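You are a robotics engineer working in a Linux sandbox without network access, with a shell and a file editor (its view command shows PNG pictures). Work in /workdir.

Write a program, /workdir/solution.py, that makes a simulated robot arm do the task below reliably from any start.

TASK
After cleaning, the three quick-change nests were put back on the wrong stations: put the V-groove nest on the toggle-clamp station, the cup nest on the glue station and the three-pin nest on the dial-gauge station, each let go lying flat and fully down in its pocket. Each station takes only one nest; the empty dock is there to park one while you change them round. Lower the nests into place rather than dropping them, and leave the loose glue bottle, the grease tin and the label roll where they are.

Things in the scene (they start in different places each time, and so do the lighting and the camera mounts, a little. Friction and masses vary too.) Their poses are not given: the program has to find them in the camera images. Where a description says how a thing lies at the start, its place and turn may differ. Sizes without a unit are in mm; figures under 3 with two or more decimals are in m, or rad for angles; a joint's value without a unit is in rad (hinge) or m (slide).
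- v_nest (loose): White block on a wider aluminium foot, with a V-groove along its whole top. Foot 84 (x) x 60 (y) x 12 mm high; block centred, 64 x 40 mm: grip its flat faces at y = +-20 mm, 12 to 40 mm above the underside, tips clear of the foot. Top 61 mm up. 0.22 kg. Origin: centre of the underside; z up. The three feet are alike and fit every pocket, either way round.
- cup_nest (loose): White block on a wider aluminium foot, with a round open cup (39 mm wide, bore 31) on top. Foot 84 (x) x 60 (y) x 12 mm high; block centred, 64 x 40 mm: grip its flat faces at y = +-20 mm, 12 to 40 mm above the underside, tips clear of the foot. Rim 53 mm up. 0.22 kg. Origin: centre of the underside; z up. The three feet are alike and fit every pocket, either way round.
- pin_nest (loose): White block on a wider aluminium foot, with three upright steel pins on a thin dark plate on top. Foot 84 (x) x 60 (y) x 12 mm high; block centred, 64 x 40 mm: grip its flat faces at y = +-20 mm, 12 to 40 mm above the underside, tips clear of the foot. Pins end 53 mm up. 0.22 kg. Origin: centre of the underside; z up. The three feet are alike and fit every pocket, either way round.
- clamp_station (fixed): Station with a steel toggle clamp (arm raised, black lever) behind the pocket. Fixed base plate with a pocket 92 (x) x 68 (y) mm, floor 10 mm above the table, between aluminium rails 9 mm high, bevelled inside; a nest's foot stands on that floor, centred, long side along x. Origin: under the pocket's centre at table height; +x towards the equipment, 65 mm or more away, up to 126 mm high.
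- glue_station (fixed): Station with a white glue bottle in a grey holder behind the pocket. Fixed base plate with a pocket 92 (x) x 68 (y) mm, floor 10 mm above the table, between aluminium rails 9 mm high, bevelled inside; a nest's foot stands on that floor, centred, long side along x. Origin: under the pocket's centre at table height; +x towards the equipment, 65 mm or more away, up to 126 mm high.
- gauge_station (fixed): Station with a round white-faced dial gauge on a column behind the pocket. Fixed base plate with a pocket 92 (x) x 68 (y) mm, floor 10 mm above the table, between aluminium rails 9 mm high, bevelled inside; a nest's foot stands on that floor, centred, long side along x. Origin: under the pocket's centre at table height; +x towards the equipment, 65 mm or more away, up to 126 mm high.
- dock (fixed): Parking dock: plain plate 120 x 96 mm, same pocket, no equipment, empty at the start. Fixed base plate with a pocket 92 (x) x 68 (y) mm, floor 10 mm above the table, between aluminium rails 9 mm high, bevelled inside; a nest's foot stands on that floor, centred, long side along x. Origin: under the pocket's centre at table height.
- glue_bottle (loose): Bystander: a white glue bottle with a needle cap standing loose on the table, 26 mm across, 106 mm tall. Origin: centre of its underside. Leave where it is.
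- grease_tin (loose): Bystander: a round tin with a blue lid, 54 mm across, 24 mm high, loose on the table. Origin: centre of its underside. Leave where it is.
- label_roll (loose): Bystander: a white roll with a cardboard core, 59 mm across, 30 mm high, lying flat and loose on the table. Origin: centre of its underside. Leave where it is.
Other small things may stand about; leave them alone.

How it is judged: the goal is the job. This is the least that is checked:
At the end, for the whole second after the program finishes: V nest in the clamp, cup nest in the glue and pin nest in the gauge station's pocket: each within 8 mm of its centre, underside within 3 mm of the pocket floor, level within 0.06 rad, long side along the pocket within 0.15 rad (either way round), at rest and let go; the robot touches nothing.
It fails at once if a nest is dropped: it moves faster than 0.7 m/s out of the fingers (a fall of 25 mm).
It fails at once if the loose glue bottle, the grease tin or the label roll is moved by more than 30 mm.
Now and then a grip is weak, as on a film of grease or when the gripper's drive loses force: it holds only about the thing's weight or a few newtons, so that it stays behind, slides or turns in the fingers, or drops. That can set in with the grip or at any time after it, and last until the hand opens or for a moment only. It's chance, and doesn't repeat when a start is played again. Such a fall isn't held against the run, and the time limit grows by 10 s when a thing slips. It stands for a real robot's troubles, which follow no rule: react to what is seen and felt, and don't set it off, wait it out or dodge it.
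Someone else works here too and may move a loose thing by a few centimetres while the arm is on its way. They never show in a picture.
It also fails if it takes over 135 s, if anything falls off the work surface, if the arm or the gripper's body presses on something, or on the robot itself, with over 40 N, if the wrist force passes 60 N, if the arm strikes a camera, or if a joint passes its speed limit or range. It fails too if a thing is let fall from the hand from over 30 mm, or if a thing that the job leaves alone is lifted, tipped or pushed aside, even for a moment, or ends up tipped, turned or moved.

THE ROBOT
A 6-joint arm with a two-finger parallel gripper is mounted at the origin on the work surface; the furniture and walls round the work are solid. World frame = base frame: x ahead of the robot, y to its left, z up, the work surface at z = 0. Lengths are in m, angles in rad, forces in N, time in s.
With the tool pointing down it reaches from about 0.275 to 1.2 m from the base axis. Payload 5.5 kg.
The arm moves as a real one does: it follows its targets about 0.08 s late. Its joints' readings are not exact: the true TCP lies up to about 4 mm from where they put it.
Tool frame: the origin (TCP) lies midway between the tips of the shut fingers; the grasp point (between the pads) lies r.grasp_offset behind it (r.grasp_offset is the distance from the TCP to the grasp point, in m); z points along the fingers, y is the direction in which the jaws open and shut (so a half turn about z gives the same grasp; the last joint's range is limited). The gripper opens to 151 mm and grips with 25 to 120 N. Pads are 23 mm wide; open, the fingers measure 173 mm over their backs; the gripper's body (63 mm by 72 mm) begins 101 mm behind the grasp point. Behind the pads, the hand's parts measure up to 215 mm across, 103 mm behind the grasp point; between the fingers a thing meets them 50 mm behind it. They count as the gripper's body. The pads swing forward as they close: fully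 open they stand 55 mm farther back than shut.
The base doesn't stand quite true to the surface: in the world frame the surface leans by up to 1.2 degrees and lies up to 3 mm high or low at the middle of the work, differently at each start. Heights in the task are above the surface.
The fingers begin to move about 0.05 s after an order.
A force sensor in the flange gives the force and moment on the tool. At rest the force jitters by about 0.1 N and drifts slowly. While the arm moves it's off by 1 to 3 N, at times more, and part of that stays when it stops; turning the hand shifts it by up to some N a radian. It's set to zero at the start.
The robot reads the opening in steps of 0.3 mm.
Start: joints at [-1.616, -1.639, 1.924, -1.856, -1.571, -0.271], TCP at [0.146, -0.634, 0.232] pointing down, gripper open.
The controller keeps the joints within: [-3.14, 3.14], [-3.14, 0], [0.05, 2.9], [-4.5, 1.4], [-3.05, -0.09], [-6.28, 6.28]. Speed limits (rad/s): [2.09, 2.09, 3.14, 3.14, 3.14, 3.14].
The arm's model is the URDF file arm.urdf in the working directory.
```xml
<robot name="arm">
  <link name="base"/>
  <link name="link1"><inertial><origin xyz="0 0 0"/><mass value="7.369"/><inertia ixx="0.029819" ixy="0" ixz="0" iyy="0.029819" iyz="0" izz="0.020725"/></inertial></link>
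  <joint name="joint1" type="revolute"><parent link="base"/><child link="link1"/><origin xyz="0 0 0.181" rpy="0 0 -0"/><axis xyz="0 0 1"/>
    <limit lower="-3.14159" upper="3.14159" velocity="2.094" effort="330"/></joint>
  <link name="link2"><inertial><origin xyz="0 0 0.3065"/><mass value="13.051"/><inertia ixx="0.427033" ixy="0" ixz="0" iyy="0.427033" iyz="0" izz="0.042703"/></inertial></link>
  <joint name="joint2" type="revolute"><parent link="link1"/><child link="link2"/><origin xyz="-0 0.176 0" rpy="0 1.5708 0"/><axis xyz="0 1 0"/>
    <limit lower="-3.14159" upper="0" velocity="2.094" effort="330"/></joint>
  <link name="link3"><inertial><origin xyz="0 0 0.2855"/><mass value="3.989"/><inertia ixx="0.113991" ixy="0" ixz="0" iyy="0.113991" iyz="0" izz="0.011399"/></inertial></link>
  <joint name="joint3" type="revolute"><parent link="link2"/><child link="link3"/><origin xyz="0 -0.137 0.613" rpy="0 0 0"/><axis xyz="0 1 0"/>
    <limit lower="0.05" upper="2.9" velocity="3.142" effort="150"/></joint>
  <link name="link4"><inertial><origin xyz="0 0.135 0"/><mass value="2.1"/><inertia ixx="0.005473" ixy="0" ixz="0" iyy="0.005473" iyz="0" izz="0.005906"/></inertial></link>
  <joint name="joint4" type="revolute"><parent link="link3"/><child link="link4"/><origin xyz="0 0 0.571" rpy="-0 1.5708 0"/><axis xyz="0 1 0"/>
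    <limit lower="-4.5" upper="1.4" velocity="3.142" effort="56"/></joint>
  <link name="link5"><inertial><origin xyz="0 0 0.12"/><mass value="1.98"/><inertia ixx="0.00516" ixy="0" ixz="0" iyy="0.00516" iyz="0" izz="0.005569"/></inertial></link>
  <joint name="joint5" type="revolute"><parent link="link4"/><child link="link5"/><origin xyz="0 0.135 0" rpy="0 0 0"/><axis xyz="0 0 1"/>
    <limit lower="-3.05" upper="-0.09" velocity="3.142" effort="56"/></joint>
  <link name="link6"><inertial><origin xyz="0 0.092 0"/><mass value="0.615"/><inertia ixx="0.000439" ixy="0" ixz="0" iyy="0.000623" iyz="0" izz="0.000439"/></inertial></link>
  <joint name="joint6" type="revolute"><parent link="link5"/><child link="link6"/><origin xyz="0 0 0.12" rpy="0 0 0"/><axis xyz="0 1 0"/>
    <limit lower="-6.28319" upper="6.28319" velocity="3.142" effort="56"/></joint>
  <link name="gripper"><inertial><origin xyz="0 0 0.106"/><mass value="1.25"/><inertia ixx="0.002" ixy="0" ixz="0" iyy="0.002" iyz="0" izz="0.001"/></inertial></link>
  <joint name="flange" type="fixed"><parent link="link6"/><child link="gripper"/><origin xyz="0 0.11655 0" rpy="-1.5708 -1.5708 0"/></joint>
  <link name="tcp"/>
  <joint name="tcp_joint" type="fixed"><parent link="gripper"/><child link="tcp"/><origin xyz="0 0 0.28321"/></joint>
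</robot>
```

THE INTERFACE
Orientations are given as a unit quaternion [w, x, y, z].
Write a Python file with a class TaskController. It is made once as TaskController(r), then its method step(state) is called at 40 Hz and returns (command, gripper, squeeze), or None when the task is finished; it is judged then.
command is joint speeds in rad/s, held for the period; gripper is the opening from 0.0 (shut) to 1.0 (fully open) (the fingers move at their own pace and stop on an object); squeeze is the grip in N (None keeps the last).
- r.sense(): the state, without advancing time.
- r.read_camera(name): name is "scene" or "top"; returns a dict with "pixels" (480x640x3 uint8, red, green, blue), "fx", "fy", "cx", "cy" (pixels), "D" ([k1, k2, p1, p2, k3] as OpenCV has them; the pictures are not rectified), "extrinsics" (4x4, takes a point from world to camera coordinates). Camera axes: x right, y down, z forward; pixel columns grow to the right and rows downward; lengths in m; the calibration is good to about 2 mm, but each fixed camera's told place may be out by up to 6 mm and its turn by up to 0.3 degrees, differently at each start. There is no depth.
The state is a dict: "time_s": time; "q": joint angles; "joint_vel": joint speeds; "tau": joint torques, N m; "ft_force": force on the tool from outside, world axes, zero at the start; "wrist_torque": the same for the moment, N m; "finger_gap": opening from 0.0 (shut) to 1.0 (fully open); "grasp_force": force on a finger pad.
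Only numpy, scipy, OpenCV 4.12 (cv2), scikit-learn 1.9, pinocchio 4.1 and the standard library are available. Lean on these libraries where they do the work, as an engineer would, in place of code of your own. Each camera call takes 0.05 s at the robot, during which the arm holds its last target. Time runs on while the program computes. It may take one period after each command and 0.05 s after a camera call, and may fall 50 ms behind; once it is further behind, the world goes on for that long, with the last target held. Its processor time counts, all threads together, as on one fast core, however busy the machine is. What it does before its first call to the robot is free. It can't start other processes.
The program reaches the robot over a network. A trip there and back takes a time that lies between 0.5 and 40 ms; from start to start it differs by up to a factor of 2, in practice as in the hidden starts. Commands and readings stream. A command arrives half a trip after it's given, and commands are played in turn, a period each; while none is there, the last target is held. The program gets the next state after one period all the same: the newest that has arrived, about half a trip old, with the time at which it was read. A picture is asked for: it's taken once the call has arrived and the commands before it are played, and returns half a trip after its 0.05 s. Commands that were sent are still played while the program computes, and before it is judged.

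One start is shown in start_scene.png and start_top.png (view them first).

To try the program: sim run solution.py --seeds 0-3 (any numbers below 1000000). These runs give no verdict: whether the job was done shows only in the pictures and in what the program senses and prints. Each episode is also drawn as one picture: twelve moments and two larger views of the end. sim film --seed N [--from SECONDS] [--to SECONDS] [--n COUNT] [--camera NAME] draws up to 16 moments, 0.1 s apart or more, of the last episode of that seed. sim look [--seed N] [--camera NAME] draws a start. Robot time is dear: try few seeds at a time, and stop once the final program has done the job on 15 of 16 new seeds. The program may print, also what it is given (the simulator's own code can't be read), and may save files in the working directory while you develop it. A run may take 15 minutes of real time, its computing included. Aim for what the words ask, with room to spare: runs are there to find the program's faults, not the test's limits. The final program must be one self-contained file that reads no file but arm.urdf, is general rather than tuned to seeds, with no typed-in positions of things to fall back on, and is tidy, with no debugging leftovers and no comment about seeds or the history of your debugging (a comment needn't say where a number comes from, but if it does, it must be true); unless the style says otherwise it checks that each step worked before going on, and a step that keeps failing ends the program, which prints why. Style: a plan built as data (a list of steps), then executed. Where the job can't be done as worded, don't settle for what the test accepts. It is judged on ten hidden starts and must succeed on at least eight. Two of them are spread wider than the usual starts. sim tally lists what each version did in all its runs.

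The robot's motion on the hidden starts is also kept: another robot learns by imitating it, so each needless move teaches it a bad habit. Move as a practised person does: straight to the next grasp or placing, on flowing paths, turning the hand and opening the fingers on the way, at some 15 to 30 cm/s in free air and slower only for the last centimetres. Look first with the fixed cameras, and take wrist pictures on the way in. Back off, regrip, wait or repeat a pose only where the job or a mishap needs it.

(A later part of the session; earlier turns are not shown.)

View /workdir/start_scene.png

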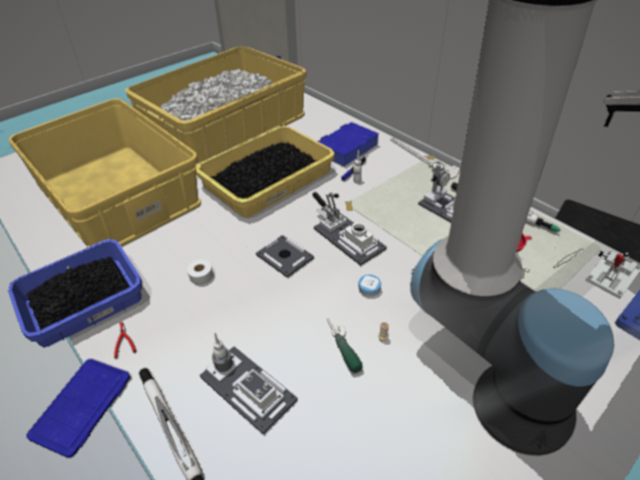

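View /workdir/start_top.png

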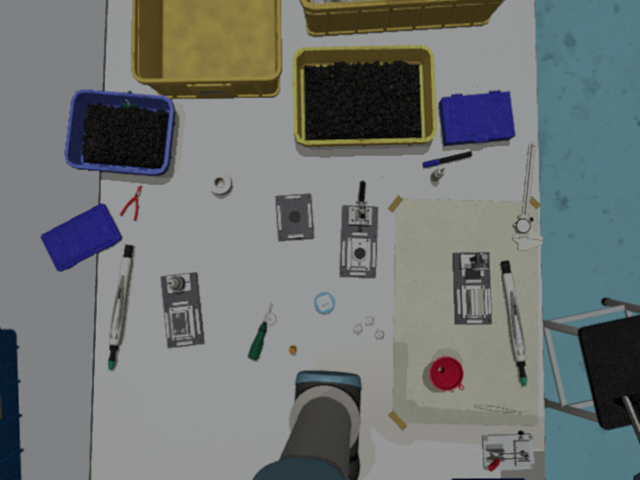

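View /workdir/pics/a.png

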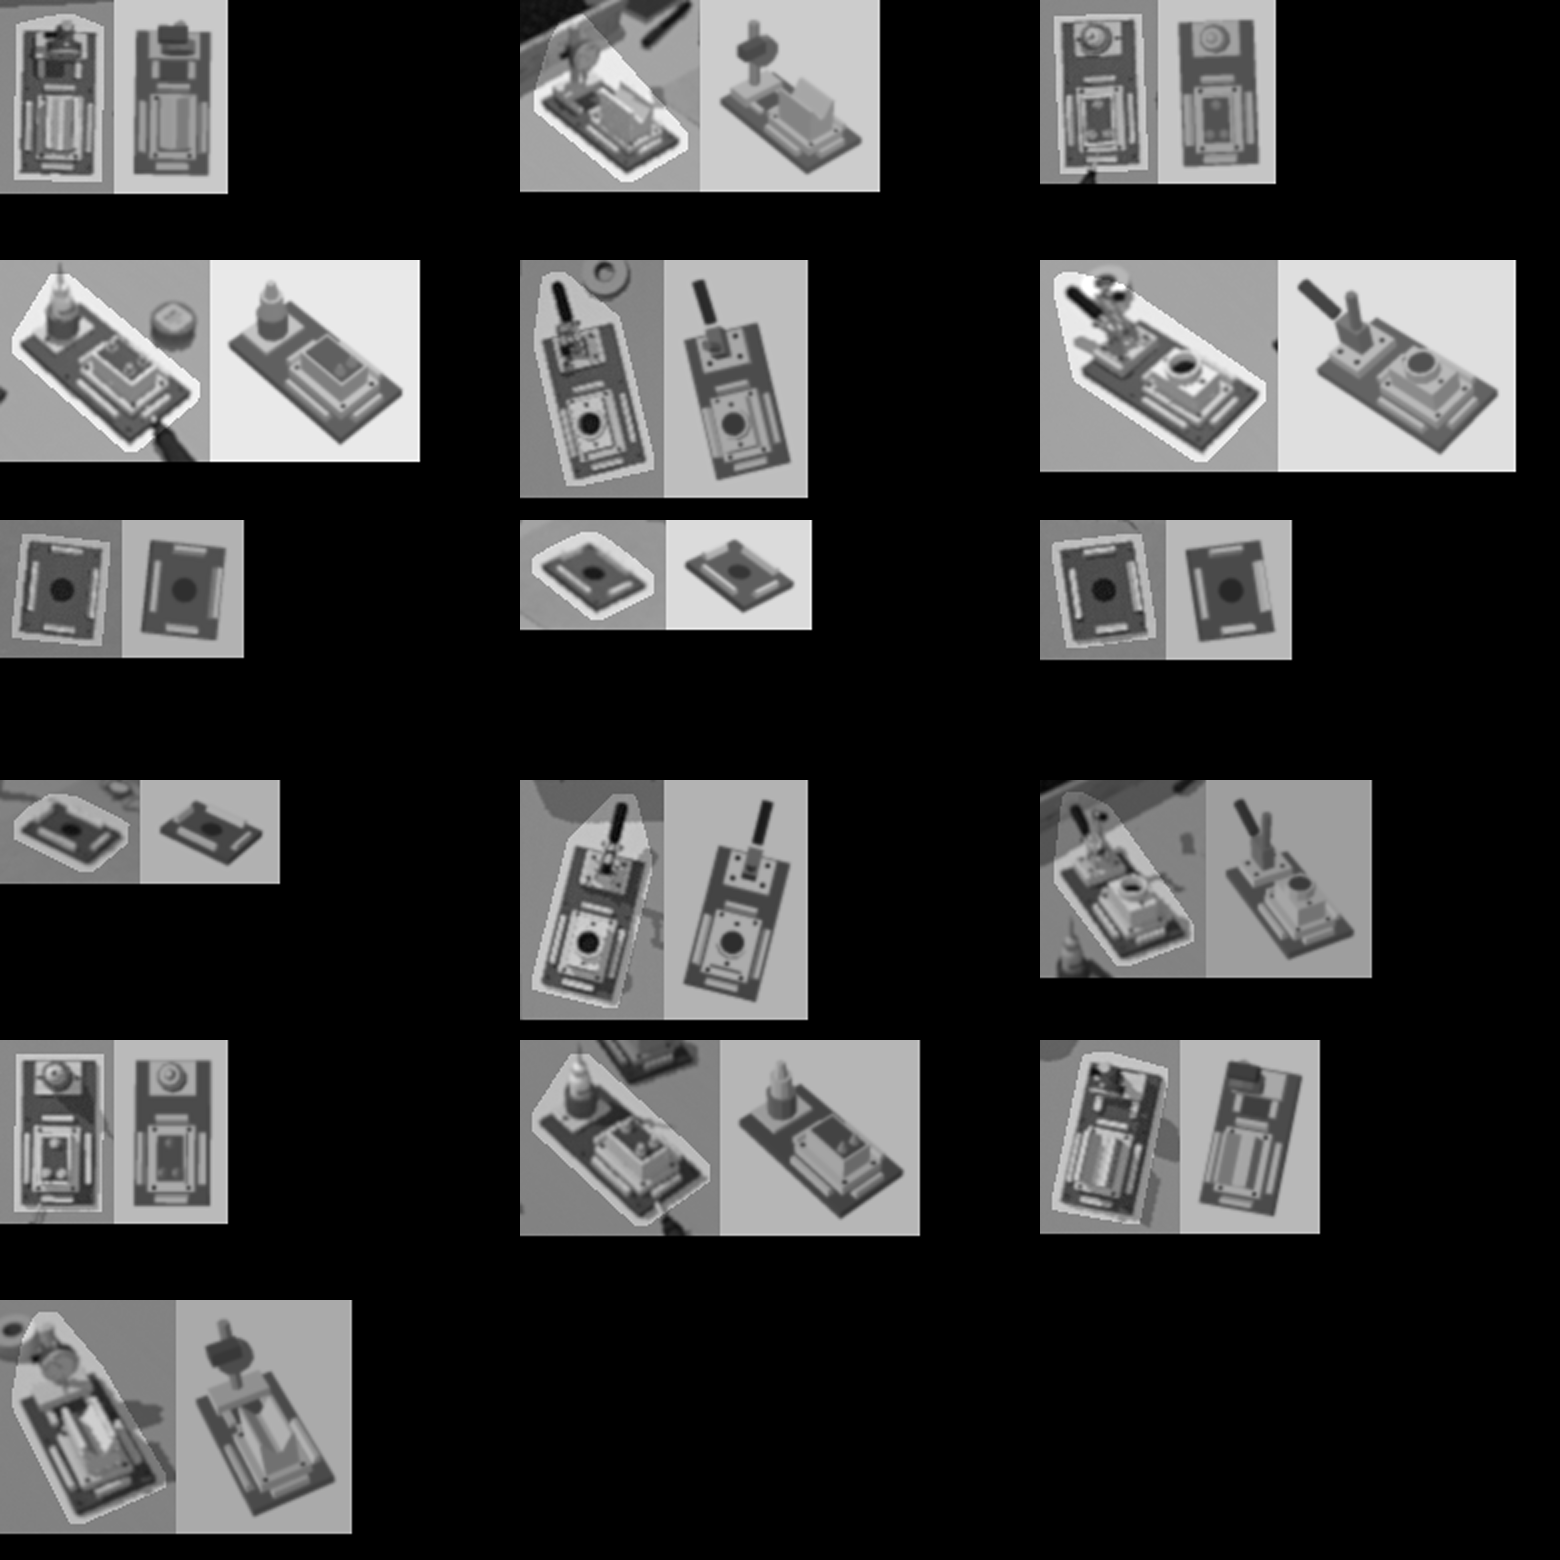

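```bash
cd /workdir/dev; cat > geo.py <<'E'
from t1 import *
import p1,sys
G=dict(near=60,far=126,hy=48,disc=16,rx0=46,rx0t=50,rx1=56,rxl=21,ry0=34,ry0t=38,ry1=44,ryl=33,rz=19,
 sx=37,sy=22,sr=2.5,vb=3,vt=16,vz=40,cupz=41,cs=26,px=28,py=16,pz=42,p1=19,p2=18,p3=9,pr=6.5,pr2=2,
 c0=76,c1=122,cy=30,cz=22,c2=90,c3=125,c4=9,c5=55,l0=132,l1=55,l2=182,l3=75,lr=7.5,a0=100,a1=95,a2=110,ar=6,
 g0=81,g1=125,gy=30,gz=14,gx=103,gr=18,gh=45,gb=72,gc=92,
 d0=88,d1=122,dy=33,dz=24,dx=110,dr=7,dh=126,k0=98,k1=116,k2=-11,k3=24,k4=78,k5=96,f0=84,f1=98,fz=90,fr=21,b0=64,b1=86,b2=19,b3=28,bz=15,
 tD=38,tB=17,tG=55,tS=75,tW=100,tP=38,tC=17,tK=30,tF=55,tH=55,tR=100,tL=17,blur=7)
def build(G):
    g=type('g',(),G);D,B,GR,S,W=g.tD/100,g.tB/100,g.tG/100,g.tS/100,g.tW/100;R=g.tR/100
    p1.LENS_BLUR=g.blur/10
    pk=lambda far:[box((-g.near,far),(-g.hy,g.hy),(0,10),D),spot(0,0,10,g.disc,B),
       box((g.rx0,g.rx1),(-g.rxl,g.rxl),(10,g.rz),R,top_xs=(g.rx0t,g.rx1)),box((-g.rx1,-g.rx0),(-g.rxl,g.rxl),(10,g.rz),R,top_xs=(-g.rx1,-g.rx0t)),
       box((-g.ryl,g.ryl),(g.ry0,g.ry1),(10,g.rz),R,top_ys=(g.ry0t,g.ry1)),box((-g.ryl,g.ryl),(-g.ry1,-g.ry0),(10,g.rz),R,top_ys=(-g.ry1,-g.ry0t))]
    NB=[box((-42,42),(-30,30),(0,12),1),box((-32,32),(-20,20),(12,40),W),*(spot(x,y,12,g.sr,B) for x in(-g.sx,g.sx) for y in(-g.sy,g.sy))]
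    o,i=ring(19.5,8)*1.04,ring(15.5,8)*1.04
    wall=[(np.array([i[k-1],o[k-1],o[k],i[k]])+(0,0,40),np.array([i[k-1],o[k-1],o[k],i[k]])+(0,0,53),W) for k in range(8)]
    return {k:Shape(v) for k,v in dict(
     v_nest=NB+[box((-32,32),(g.vb,20),(40,61),W,top_ys=(g.vt,20)),box((-32,32),(-20,-g.vb),(40,61),W,top_ys=(-20,-g.vt))],
     cup_nest=NB+wall+[spot(0,0,g.cupz,15.5,g.tC/100),spot(g.cs,0,40,g.sr,B),spot(-g.cs,0,40,g.sr,B)],
     pin_nest=NB+[box((-g.px,g.px),(-g.py,g.py),(40,g.pz),g.tP/100),*(rod((x,y,46),(x,y,53),g.pr,S,g.pr2,6) for x,y in((g.p1,0),(-g.p2,g.p3),(-g.p2,-g.p3)))],
     dock=pk(g.near),
     clamp_station=pk(g.far)+[box((g.c0,g.c1),(-g.cy,g.cy),(10,g.cz),1),box((g.c2,g.c3),(-g.c4,g.c4),(22,g.c5),GR),*(spot(x,y,g.cz,3,B) for x in(87,114) for y in(-20,20)),rod((g.l0,0,g.l1),(g.l2,0,g.l3),g.lr,g.tL/100,sides=6),rod((g.a0,0,55),(g.a1,0,g.a2),g.ar,GR,sides=6)],
     glue_station=pk(g.far)+[box((g.g0,g.g1),(-g.gy,g.gy),(10,g.gz),1),rod((g.gx,0,18),(g.gx,0,g.gh),g.gr,g.tH/100),rod((g.gx,0,g.gh),(g.gx,0,g.gb),13,W),rod((g.gx,0,g.gb),(g.gx,0,g.gc),8,W,5,6)],
     gauge_station=pk(g.far)+[box((g.d0,g.d1),(-g.dy,g.dy),(10,g.dz),1),box((g.b0,g.b1),(g.b2,g.b3),(10,g.bz),1),box((g.b0,g.b1),(-g.b3,-g.b2),(10,g.bz),1),rod((g.dx,0,24),(g.dx,0,g.dh),g.dr,S,sides=6),box((g.k0,g.k1),(g.k2,g.k3),(g.k4,g.k5),g.tK/100),rod((g.f0,0,g.fz),(g.f1,0,g.fz),g.fr,g.tF/100)]).items()}
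if __name__=='__main__':
  ALL=pickle.load(open('dev/all.pkl','rb'));V=[]
  for s in ALL:
    P=pics(load(s))
    for base,n,res in ALL[s]:
        for cam,c in res.items():
            p=Patch(P[cam],(SHAPES[base],c))
            if p.seen>.97: V.append([p,base,n,c])
  def res(S,rl=False): return np.concatenate([p.misfit([(S[b],c)]+([(S[n],c@SEAT)] if n else []),rl) for p,b,n,c in V])
  for it in range(7):
    S=build(G)
    for v in V: v[3]=finish(fit([v[0]],S[v[1]],v[3],FLAT,3,[(S[v[2]],SEAT)] if v[2] else []))
    r=res(S,True);print(it,cost(r),flush=True)
    st=np.array([4 if k[0]=='t' else .8 for k in G])
    J=np.array([(res(build({**G,k:G[k]+h}))-res(build({**G,k:G[k]-h})))/2 for k,h in zip(G,st)])
    W=J/(1+(r/OUTLIER)**2);d=np.clip(np.linalg.solve(W@J.T+.05*np.eye(len(G)),-W@r)*1.5,-5,5)*st
    G={k:round(float(G[k]+x),1) for k,x in zip(G,d)}
  print(G);pickle.dump(G,open('dev/G.pkl','wb'))
E
OMP_NUM_THREADS=1 python3 geo.py
```

```bash
cd /workdir/dev; python3 - <<'E'
from t1 import *
L,PP=pickle.load(open('data/exp1.pkl','rb'))
ims=[]
for d,cam,j,pt in [(PP[i],c,5,(0,-.05,.12)) for c,I in(('top',(0,2,6,9)),('scene',(1,4,6,8))) for i in I]+[(load(s),'scene',1,(0,0,.07)) for s in (0,1)]+[(load(s),'top',2,(0,.07,0)) for s in (0,1)]:
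    P=pics(d)[cam];T=arm.link(P.q,j);uv=P.camera.project(apply(T,pt));W=140
    im=cv2.resize(cv2.getRectSubPix(P.pixels,(W,W),tuple(np.round(uv)+.5)),None,fx=3,fy=3,interpolation=cv2.INTER_CUBIC)
    rings={5:ring(.046,24)[:,[0,2,1]]+pt,1:ring(.075,24)+pt,2:ring(.075,24)[:,[0,2,1]]+pt}[j]
    for q in (P.camera.project(apply(T,rings))-np.round(uv)-.5+W/2)*3: cv2.circle(im,tuple(int(x) for x in q),2,(255,0,0),-1)
    ims.append(im)
save('pics/a.png',np.vstack([np.hstack(ims[i:i+4]) for i in (0,4,8)]))
P=pics(PP[0]);Q=pics(PP[6])
save('pics/b.png',np.vstack([np.hstack([(X[c].pixels*np.where(X[c].free[...,None],1,[1.6,.7,.7])).clip(0,255).astype(np.uint8) for c in CAMERAS]) for X in(P,Q)]))
E
```

View /workdir/pics/a.png

View /workdir/pics/b.png

```text
0 127510.64
1 98803.86
2 93371.06
3 91833.5
4 91040.67
5 90447.11
6 89932.94
{'near': 59.3, 'far': 126.7, 'hy': 46.8, 'disc': 15.8, 'rx0': 47.6, 'rx0t': 49.0, 'rx1': 54.7, 'rxl': 19.9, 'ry0': 35.2, 'ry0t': 36.6, 'ry1': 42.8, 'ryl': 31.9, 'rz': 18.0, 'sx': 37.5, 'sy': 21.9, 'sr': 2.1, 'vb': 3.9, 'vt': 13.9, 'vz': 40.0, 'cupz': 41.9, 'cs': 25.6, 'px': 27.0, 'py': 15.8, 'pz': 39.6, 'p1': 19.6, 'p2': 18.0, 'p3': 10.1, 'pr': 6.7, 'pr2': 3.2, 'c0': 77.6, 'c1': 121.8, 'cy': 29.8, 'cz': 24.7, 'c2': 90.9, 'c3': 124.5, 'c4': 12.7, 'c5': 60.6, 'l0': 133.8, 'l1': 52.9, 'l2': 179.8, 'l3': 69.7, 'lr': 7.3, 'a0': 97.2, 'a1': 100.6, 'a2': 113.6, 'ar': 8.2, 'g0': 82.3, 'g1': 124.9, 'gy': 30.0, 'gz': 14.3, 'gx': 103.8, 'gr': 19.3, 'gh': 46.5, 'gb': 72.5, 'gc': 82.6, 'd0': 90.4, 'd1': 120.8, 'dy': 32.7, 'dz': 26.8, 'dx': 110.4, 'dr': 6.6, 'dh': 119.1, 'k0': 97.6, 'k1': 109.0, 'k2': -10.4, 'k3': 24.2, 'k4': 84.3, 'k5': 97.1, 'f0': 82.0, 'f1': 95.6, 'fz': 85.1, 'fr': 23.0, 'b0': 65.5, 'b1': 86.3, 'b2': 19.9, 'b3': 27.9, 'bz': 16.7, 'tD': 30.0, 'tB': 6.7, 'tG': 78.6, 'tS': 92.1, 'tW': 103.4, 'tP': 31.5, 'tC': 7.4, 'tK': 39.8, 'tF': 72.3, 'tH': 46.7, 'tR': 110.2, 'tL': 3.0, 'blur': 7.5}
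```

```text
Traceback (most recent call last):
  File "<stdin>", line 1, in <module>
  File "/workdir/dev/t1.py", line 2, in <module>
    from u import load,save
ModuleNotFoundError: No module named 'u'
```

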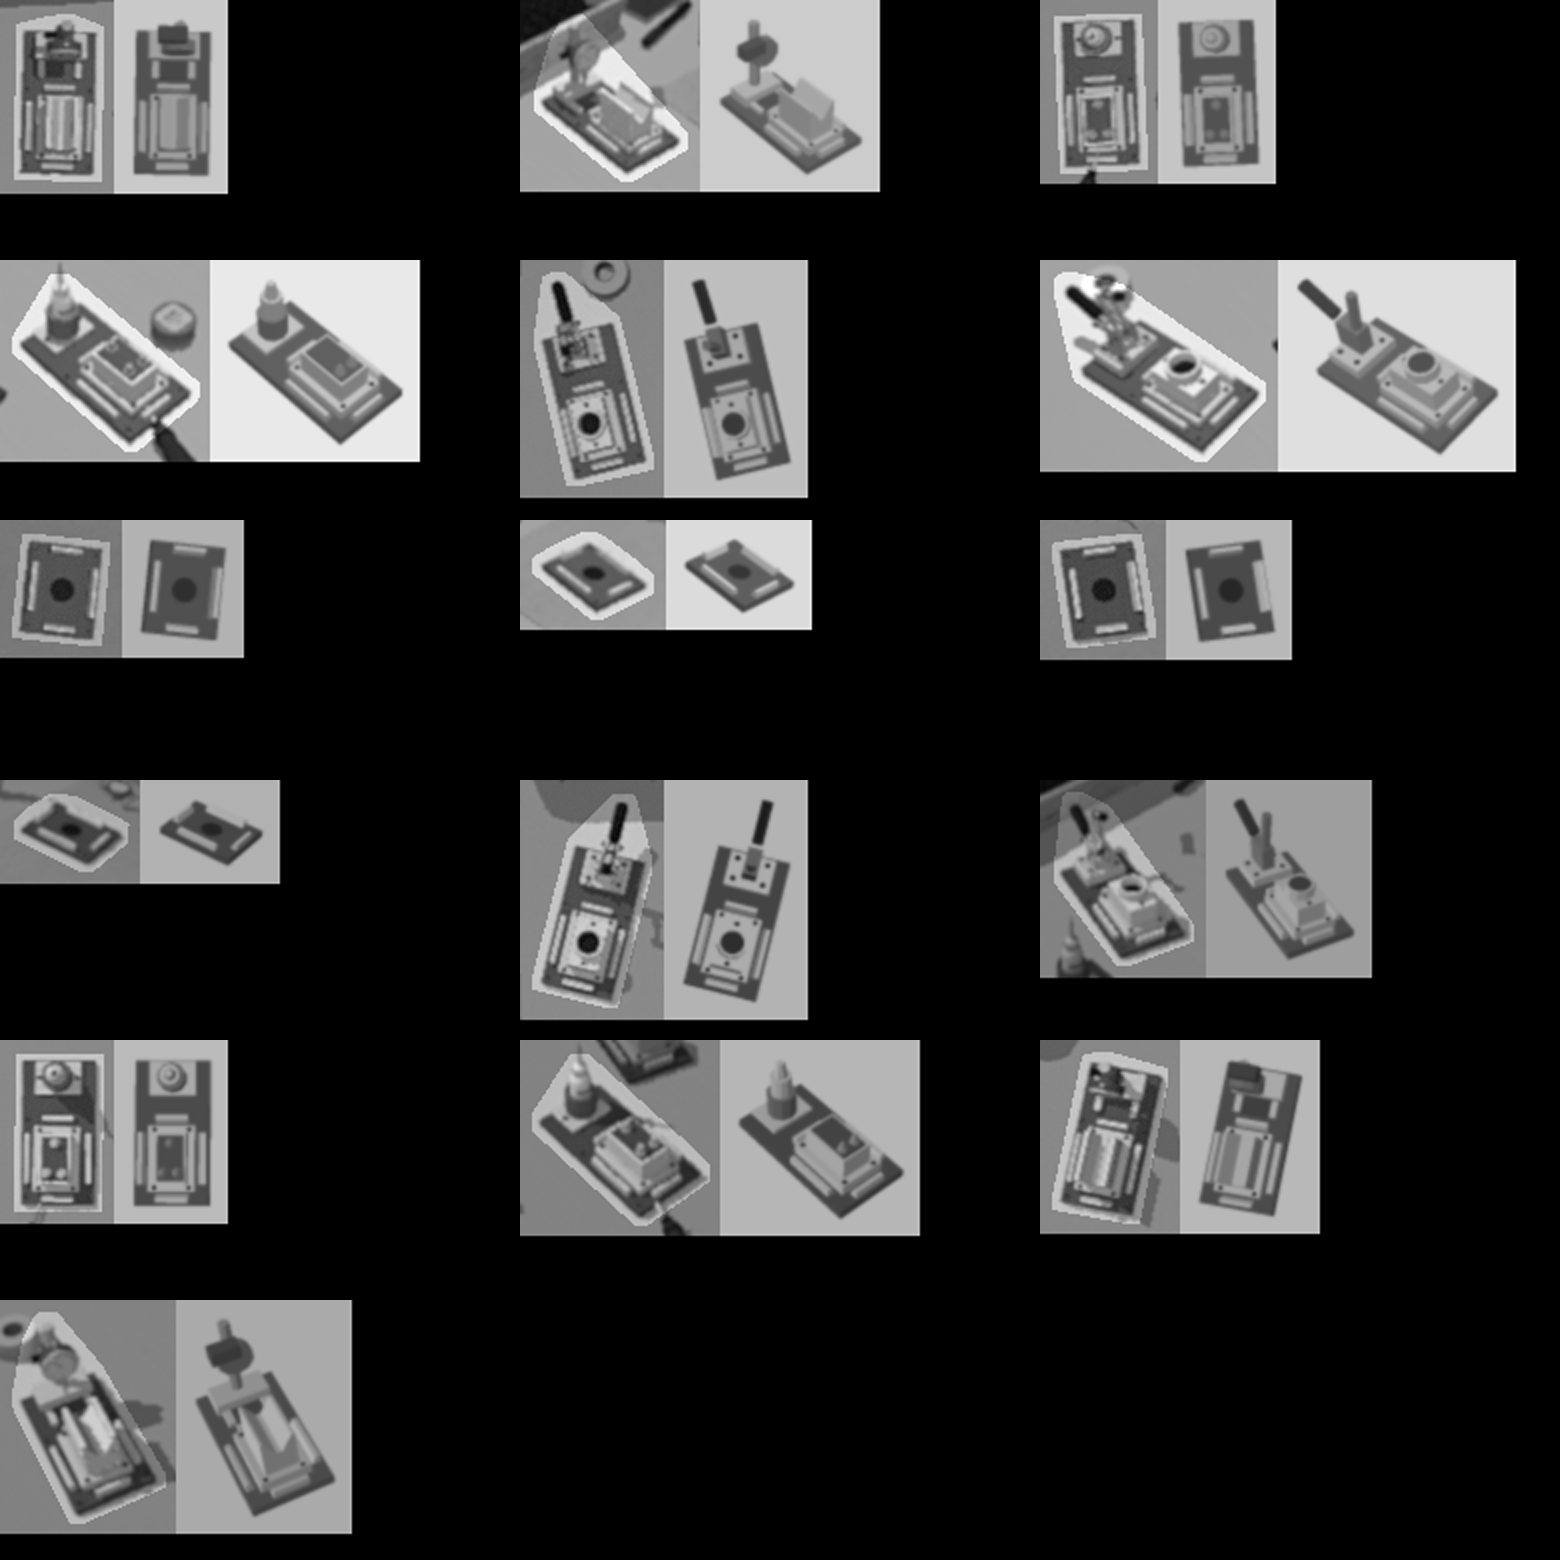

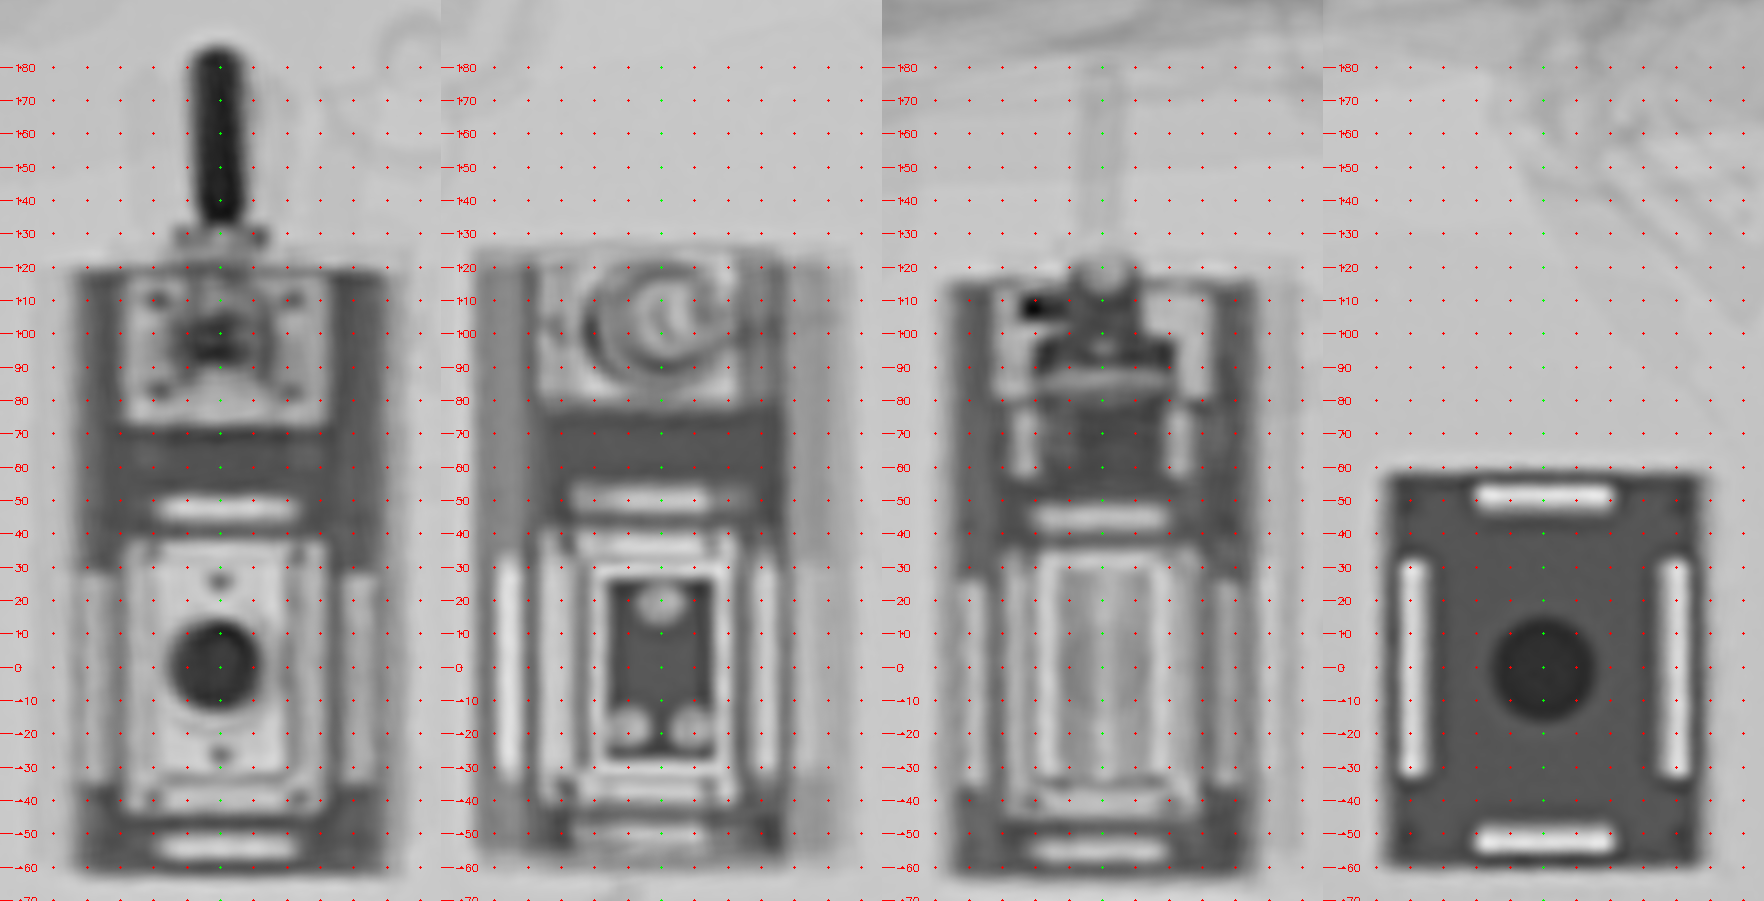

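```bash
cd /workdir/dev; sed -i "1s/.*/import os,sys; sys.path.insert(0,'\/workdir\/dev'); os.chdir('\/workdir')/" t1.py; python3 - <<'E'
from t1 import *
L,PP=pickle.load(open('data/exp1.pkl','rb'))
ims=[]
for d,cam,j,pt in [(PP[i],c,5,(0,-.05,.12)) for c,I in(('top',(0,2,6,9)),('scene',(1,4,6,8))) for i in I]+[(load(s),'scene',1,(0,0,.07)) for s in (0,1)]+[(load(s),'top',2,(0,.07,0)) for s in (0,1)]:
    P=pics(d)[cam];T=arm.link(P.q,j);uv=P.camera.project(apply(T,pt));W=140
    im=cv2.resize(cv2.getRectSubPix(P.pixels,(W,W),tuple(np.round(uv)+.5)),None,fx=3,fy=3,interpolation=cv2.INTER_CUBIC)
    rings={5:ring(.046,24)[:,[0,2,1]]+pt,1:ring(.075,24)+pt,2:ring(.075,24)[:,[0,2,1]]+pt}[j]
    for q in (P.camera.project(apply(T,rings))-np.round(uv)-.5+W/2)*3: cv2.circle(im,tuple(int(x) for x in q),2,(255,0,0),-1)
    ims.append(im)
save('pics/a.png',np.vstack([np.hstack(ims[i:i+4]) for i in (0,4,8)]))
P=pics(PP[0]);Q=pics(PP[6])
save('pics/b.png',np.vstack([np.hstack([(X[c].pixels*np.where(X[c].free[...,None],1,[1.6,.7,.7])).clip(0,255).astype(np.uint8) for c in CAMERAS]) for X in(P,Q)]))
E
```

View /workdir/pics/a.png

View /workdir/pics/b.png

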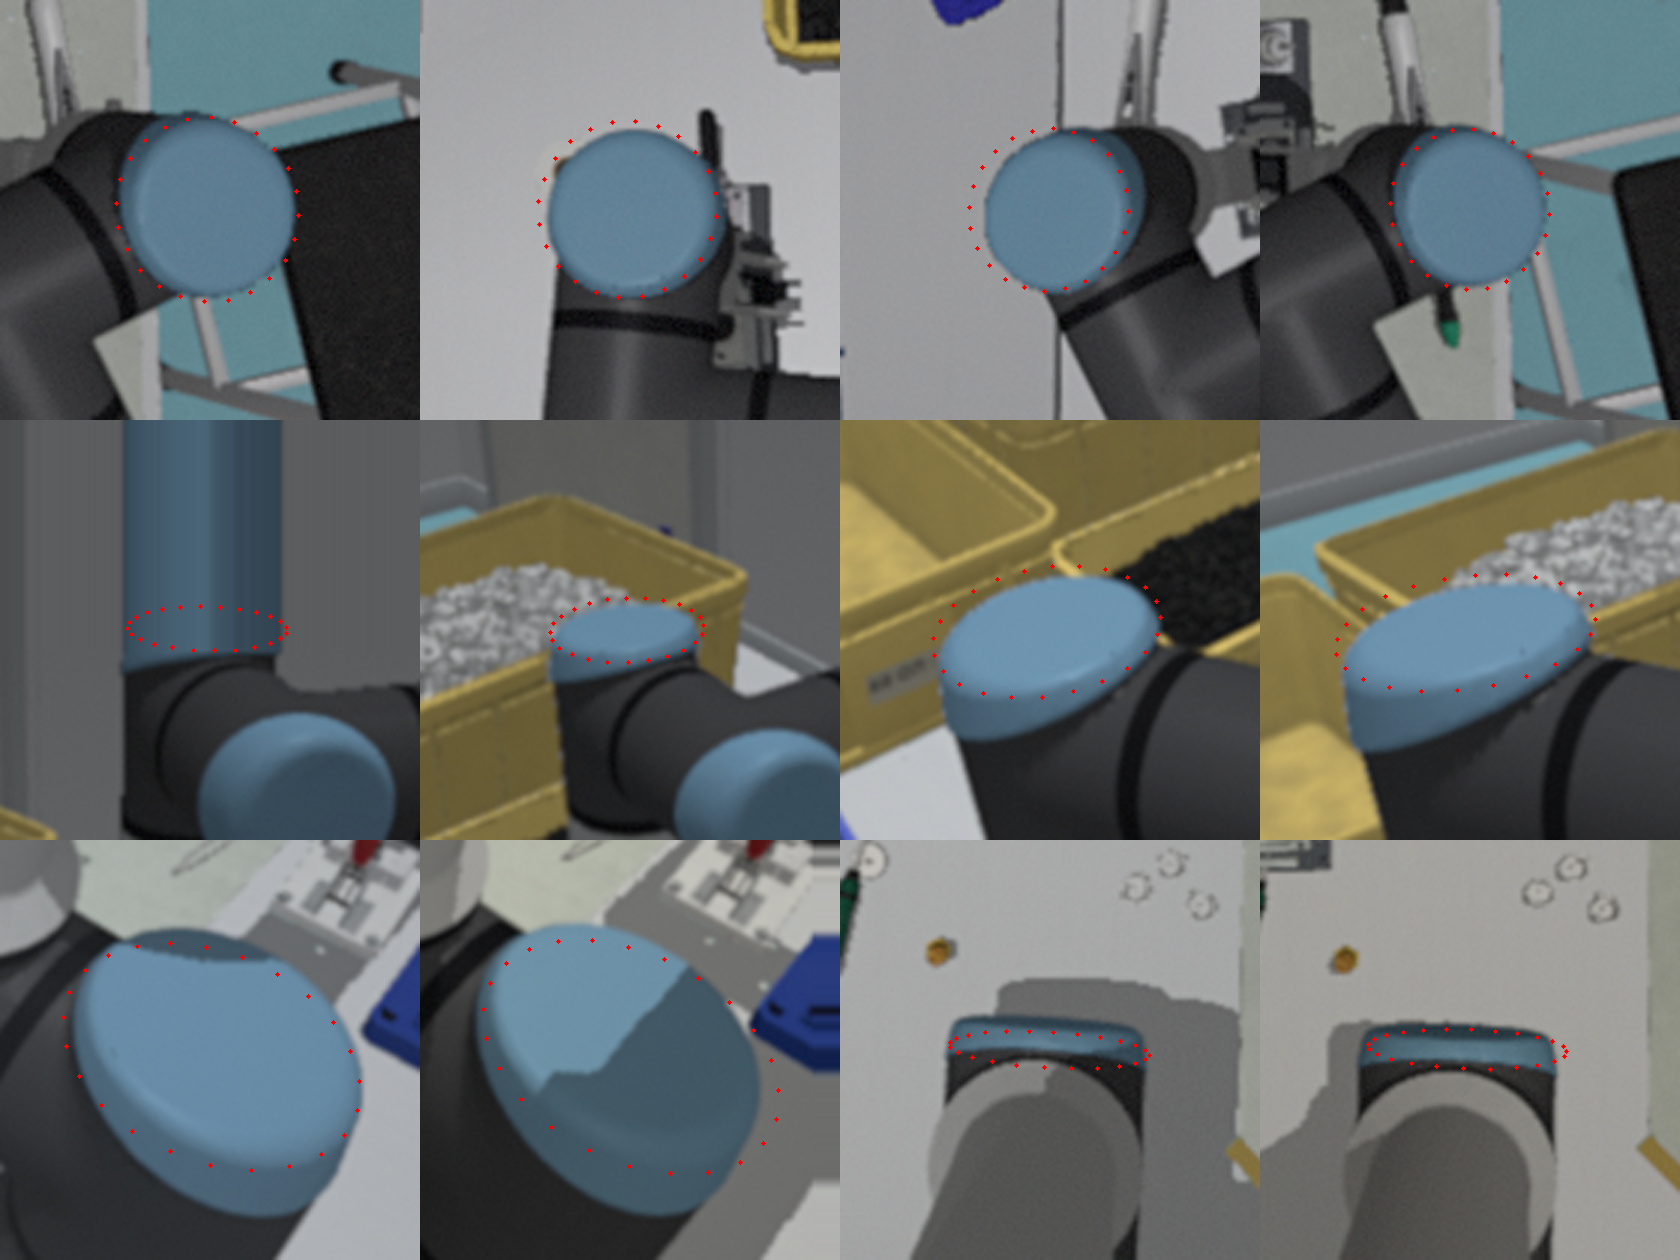

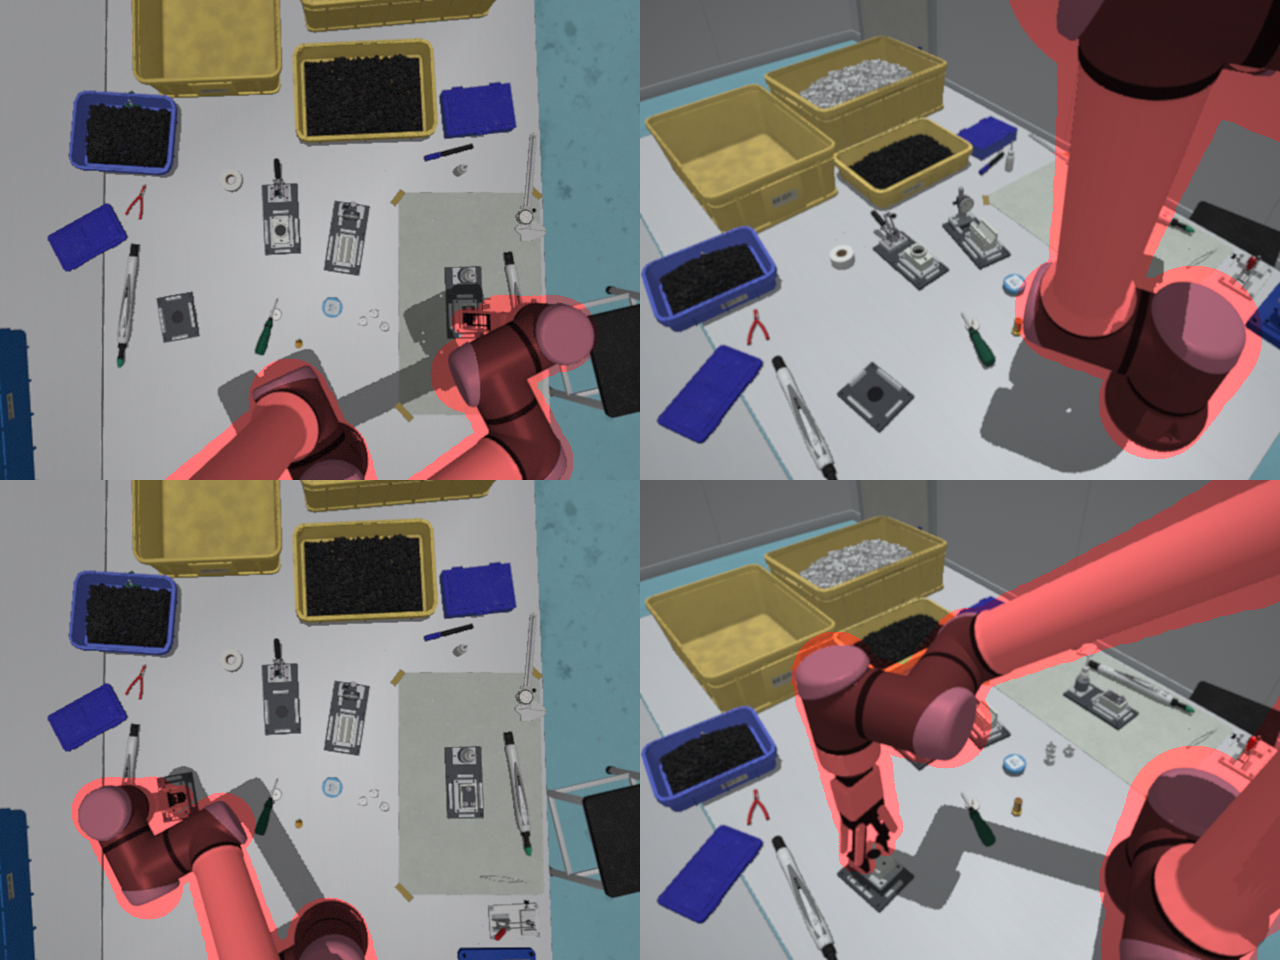

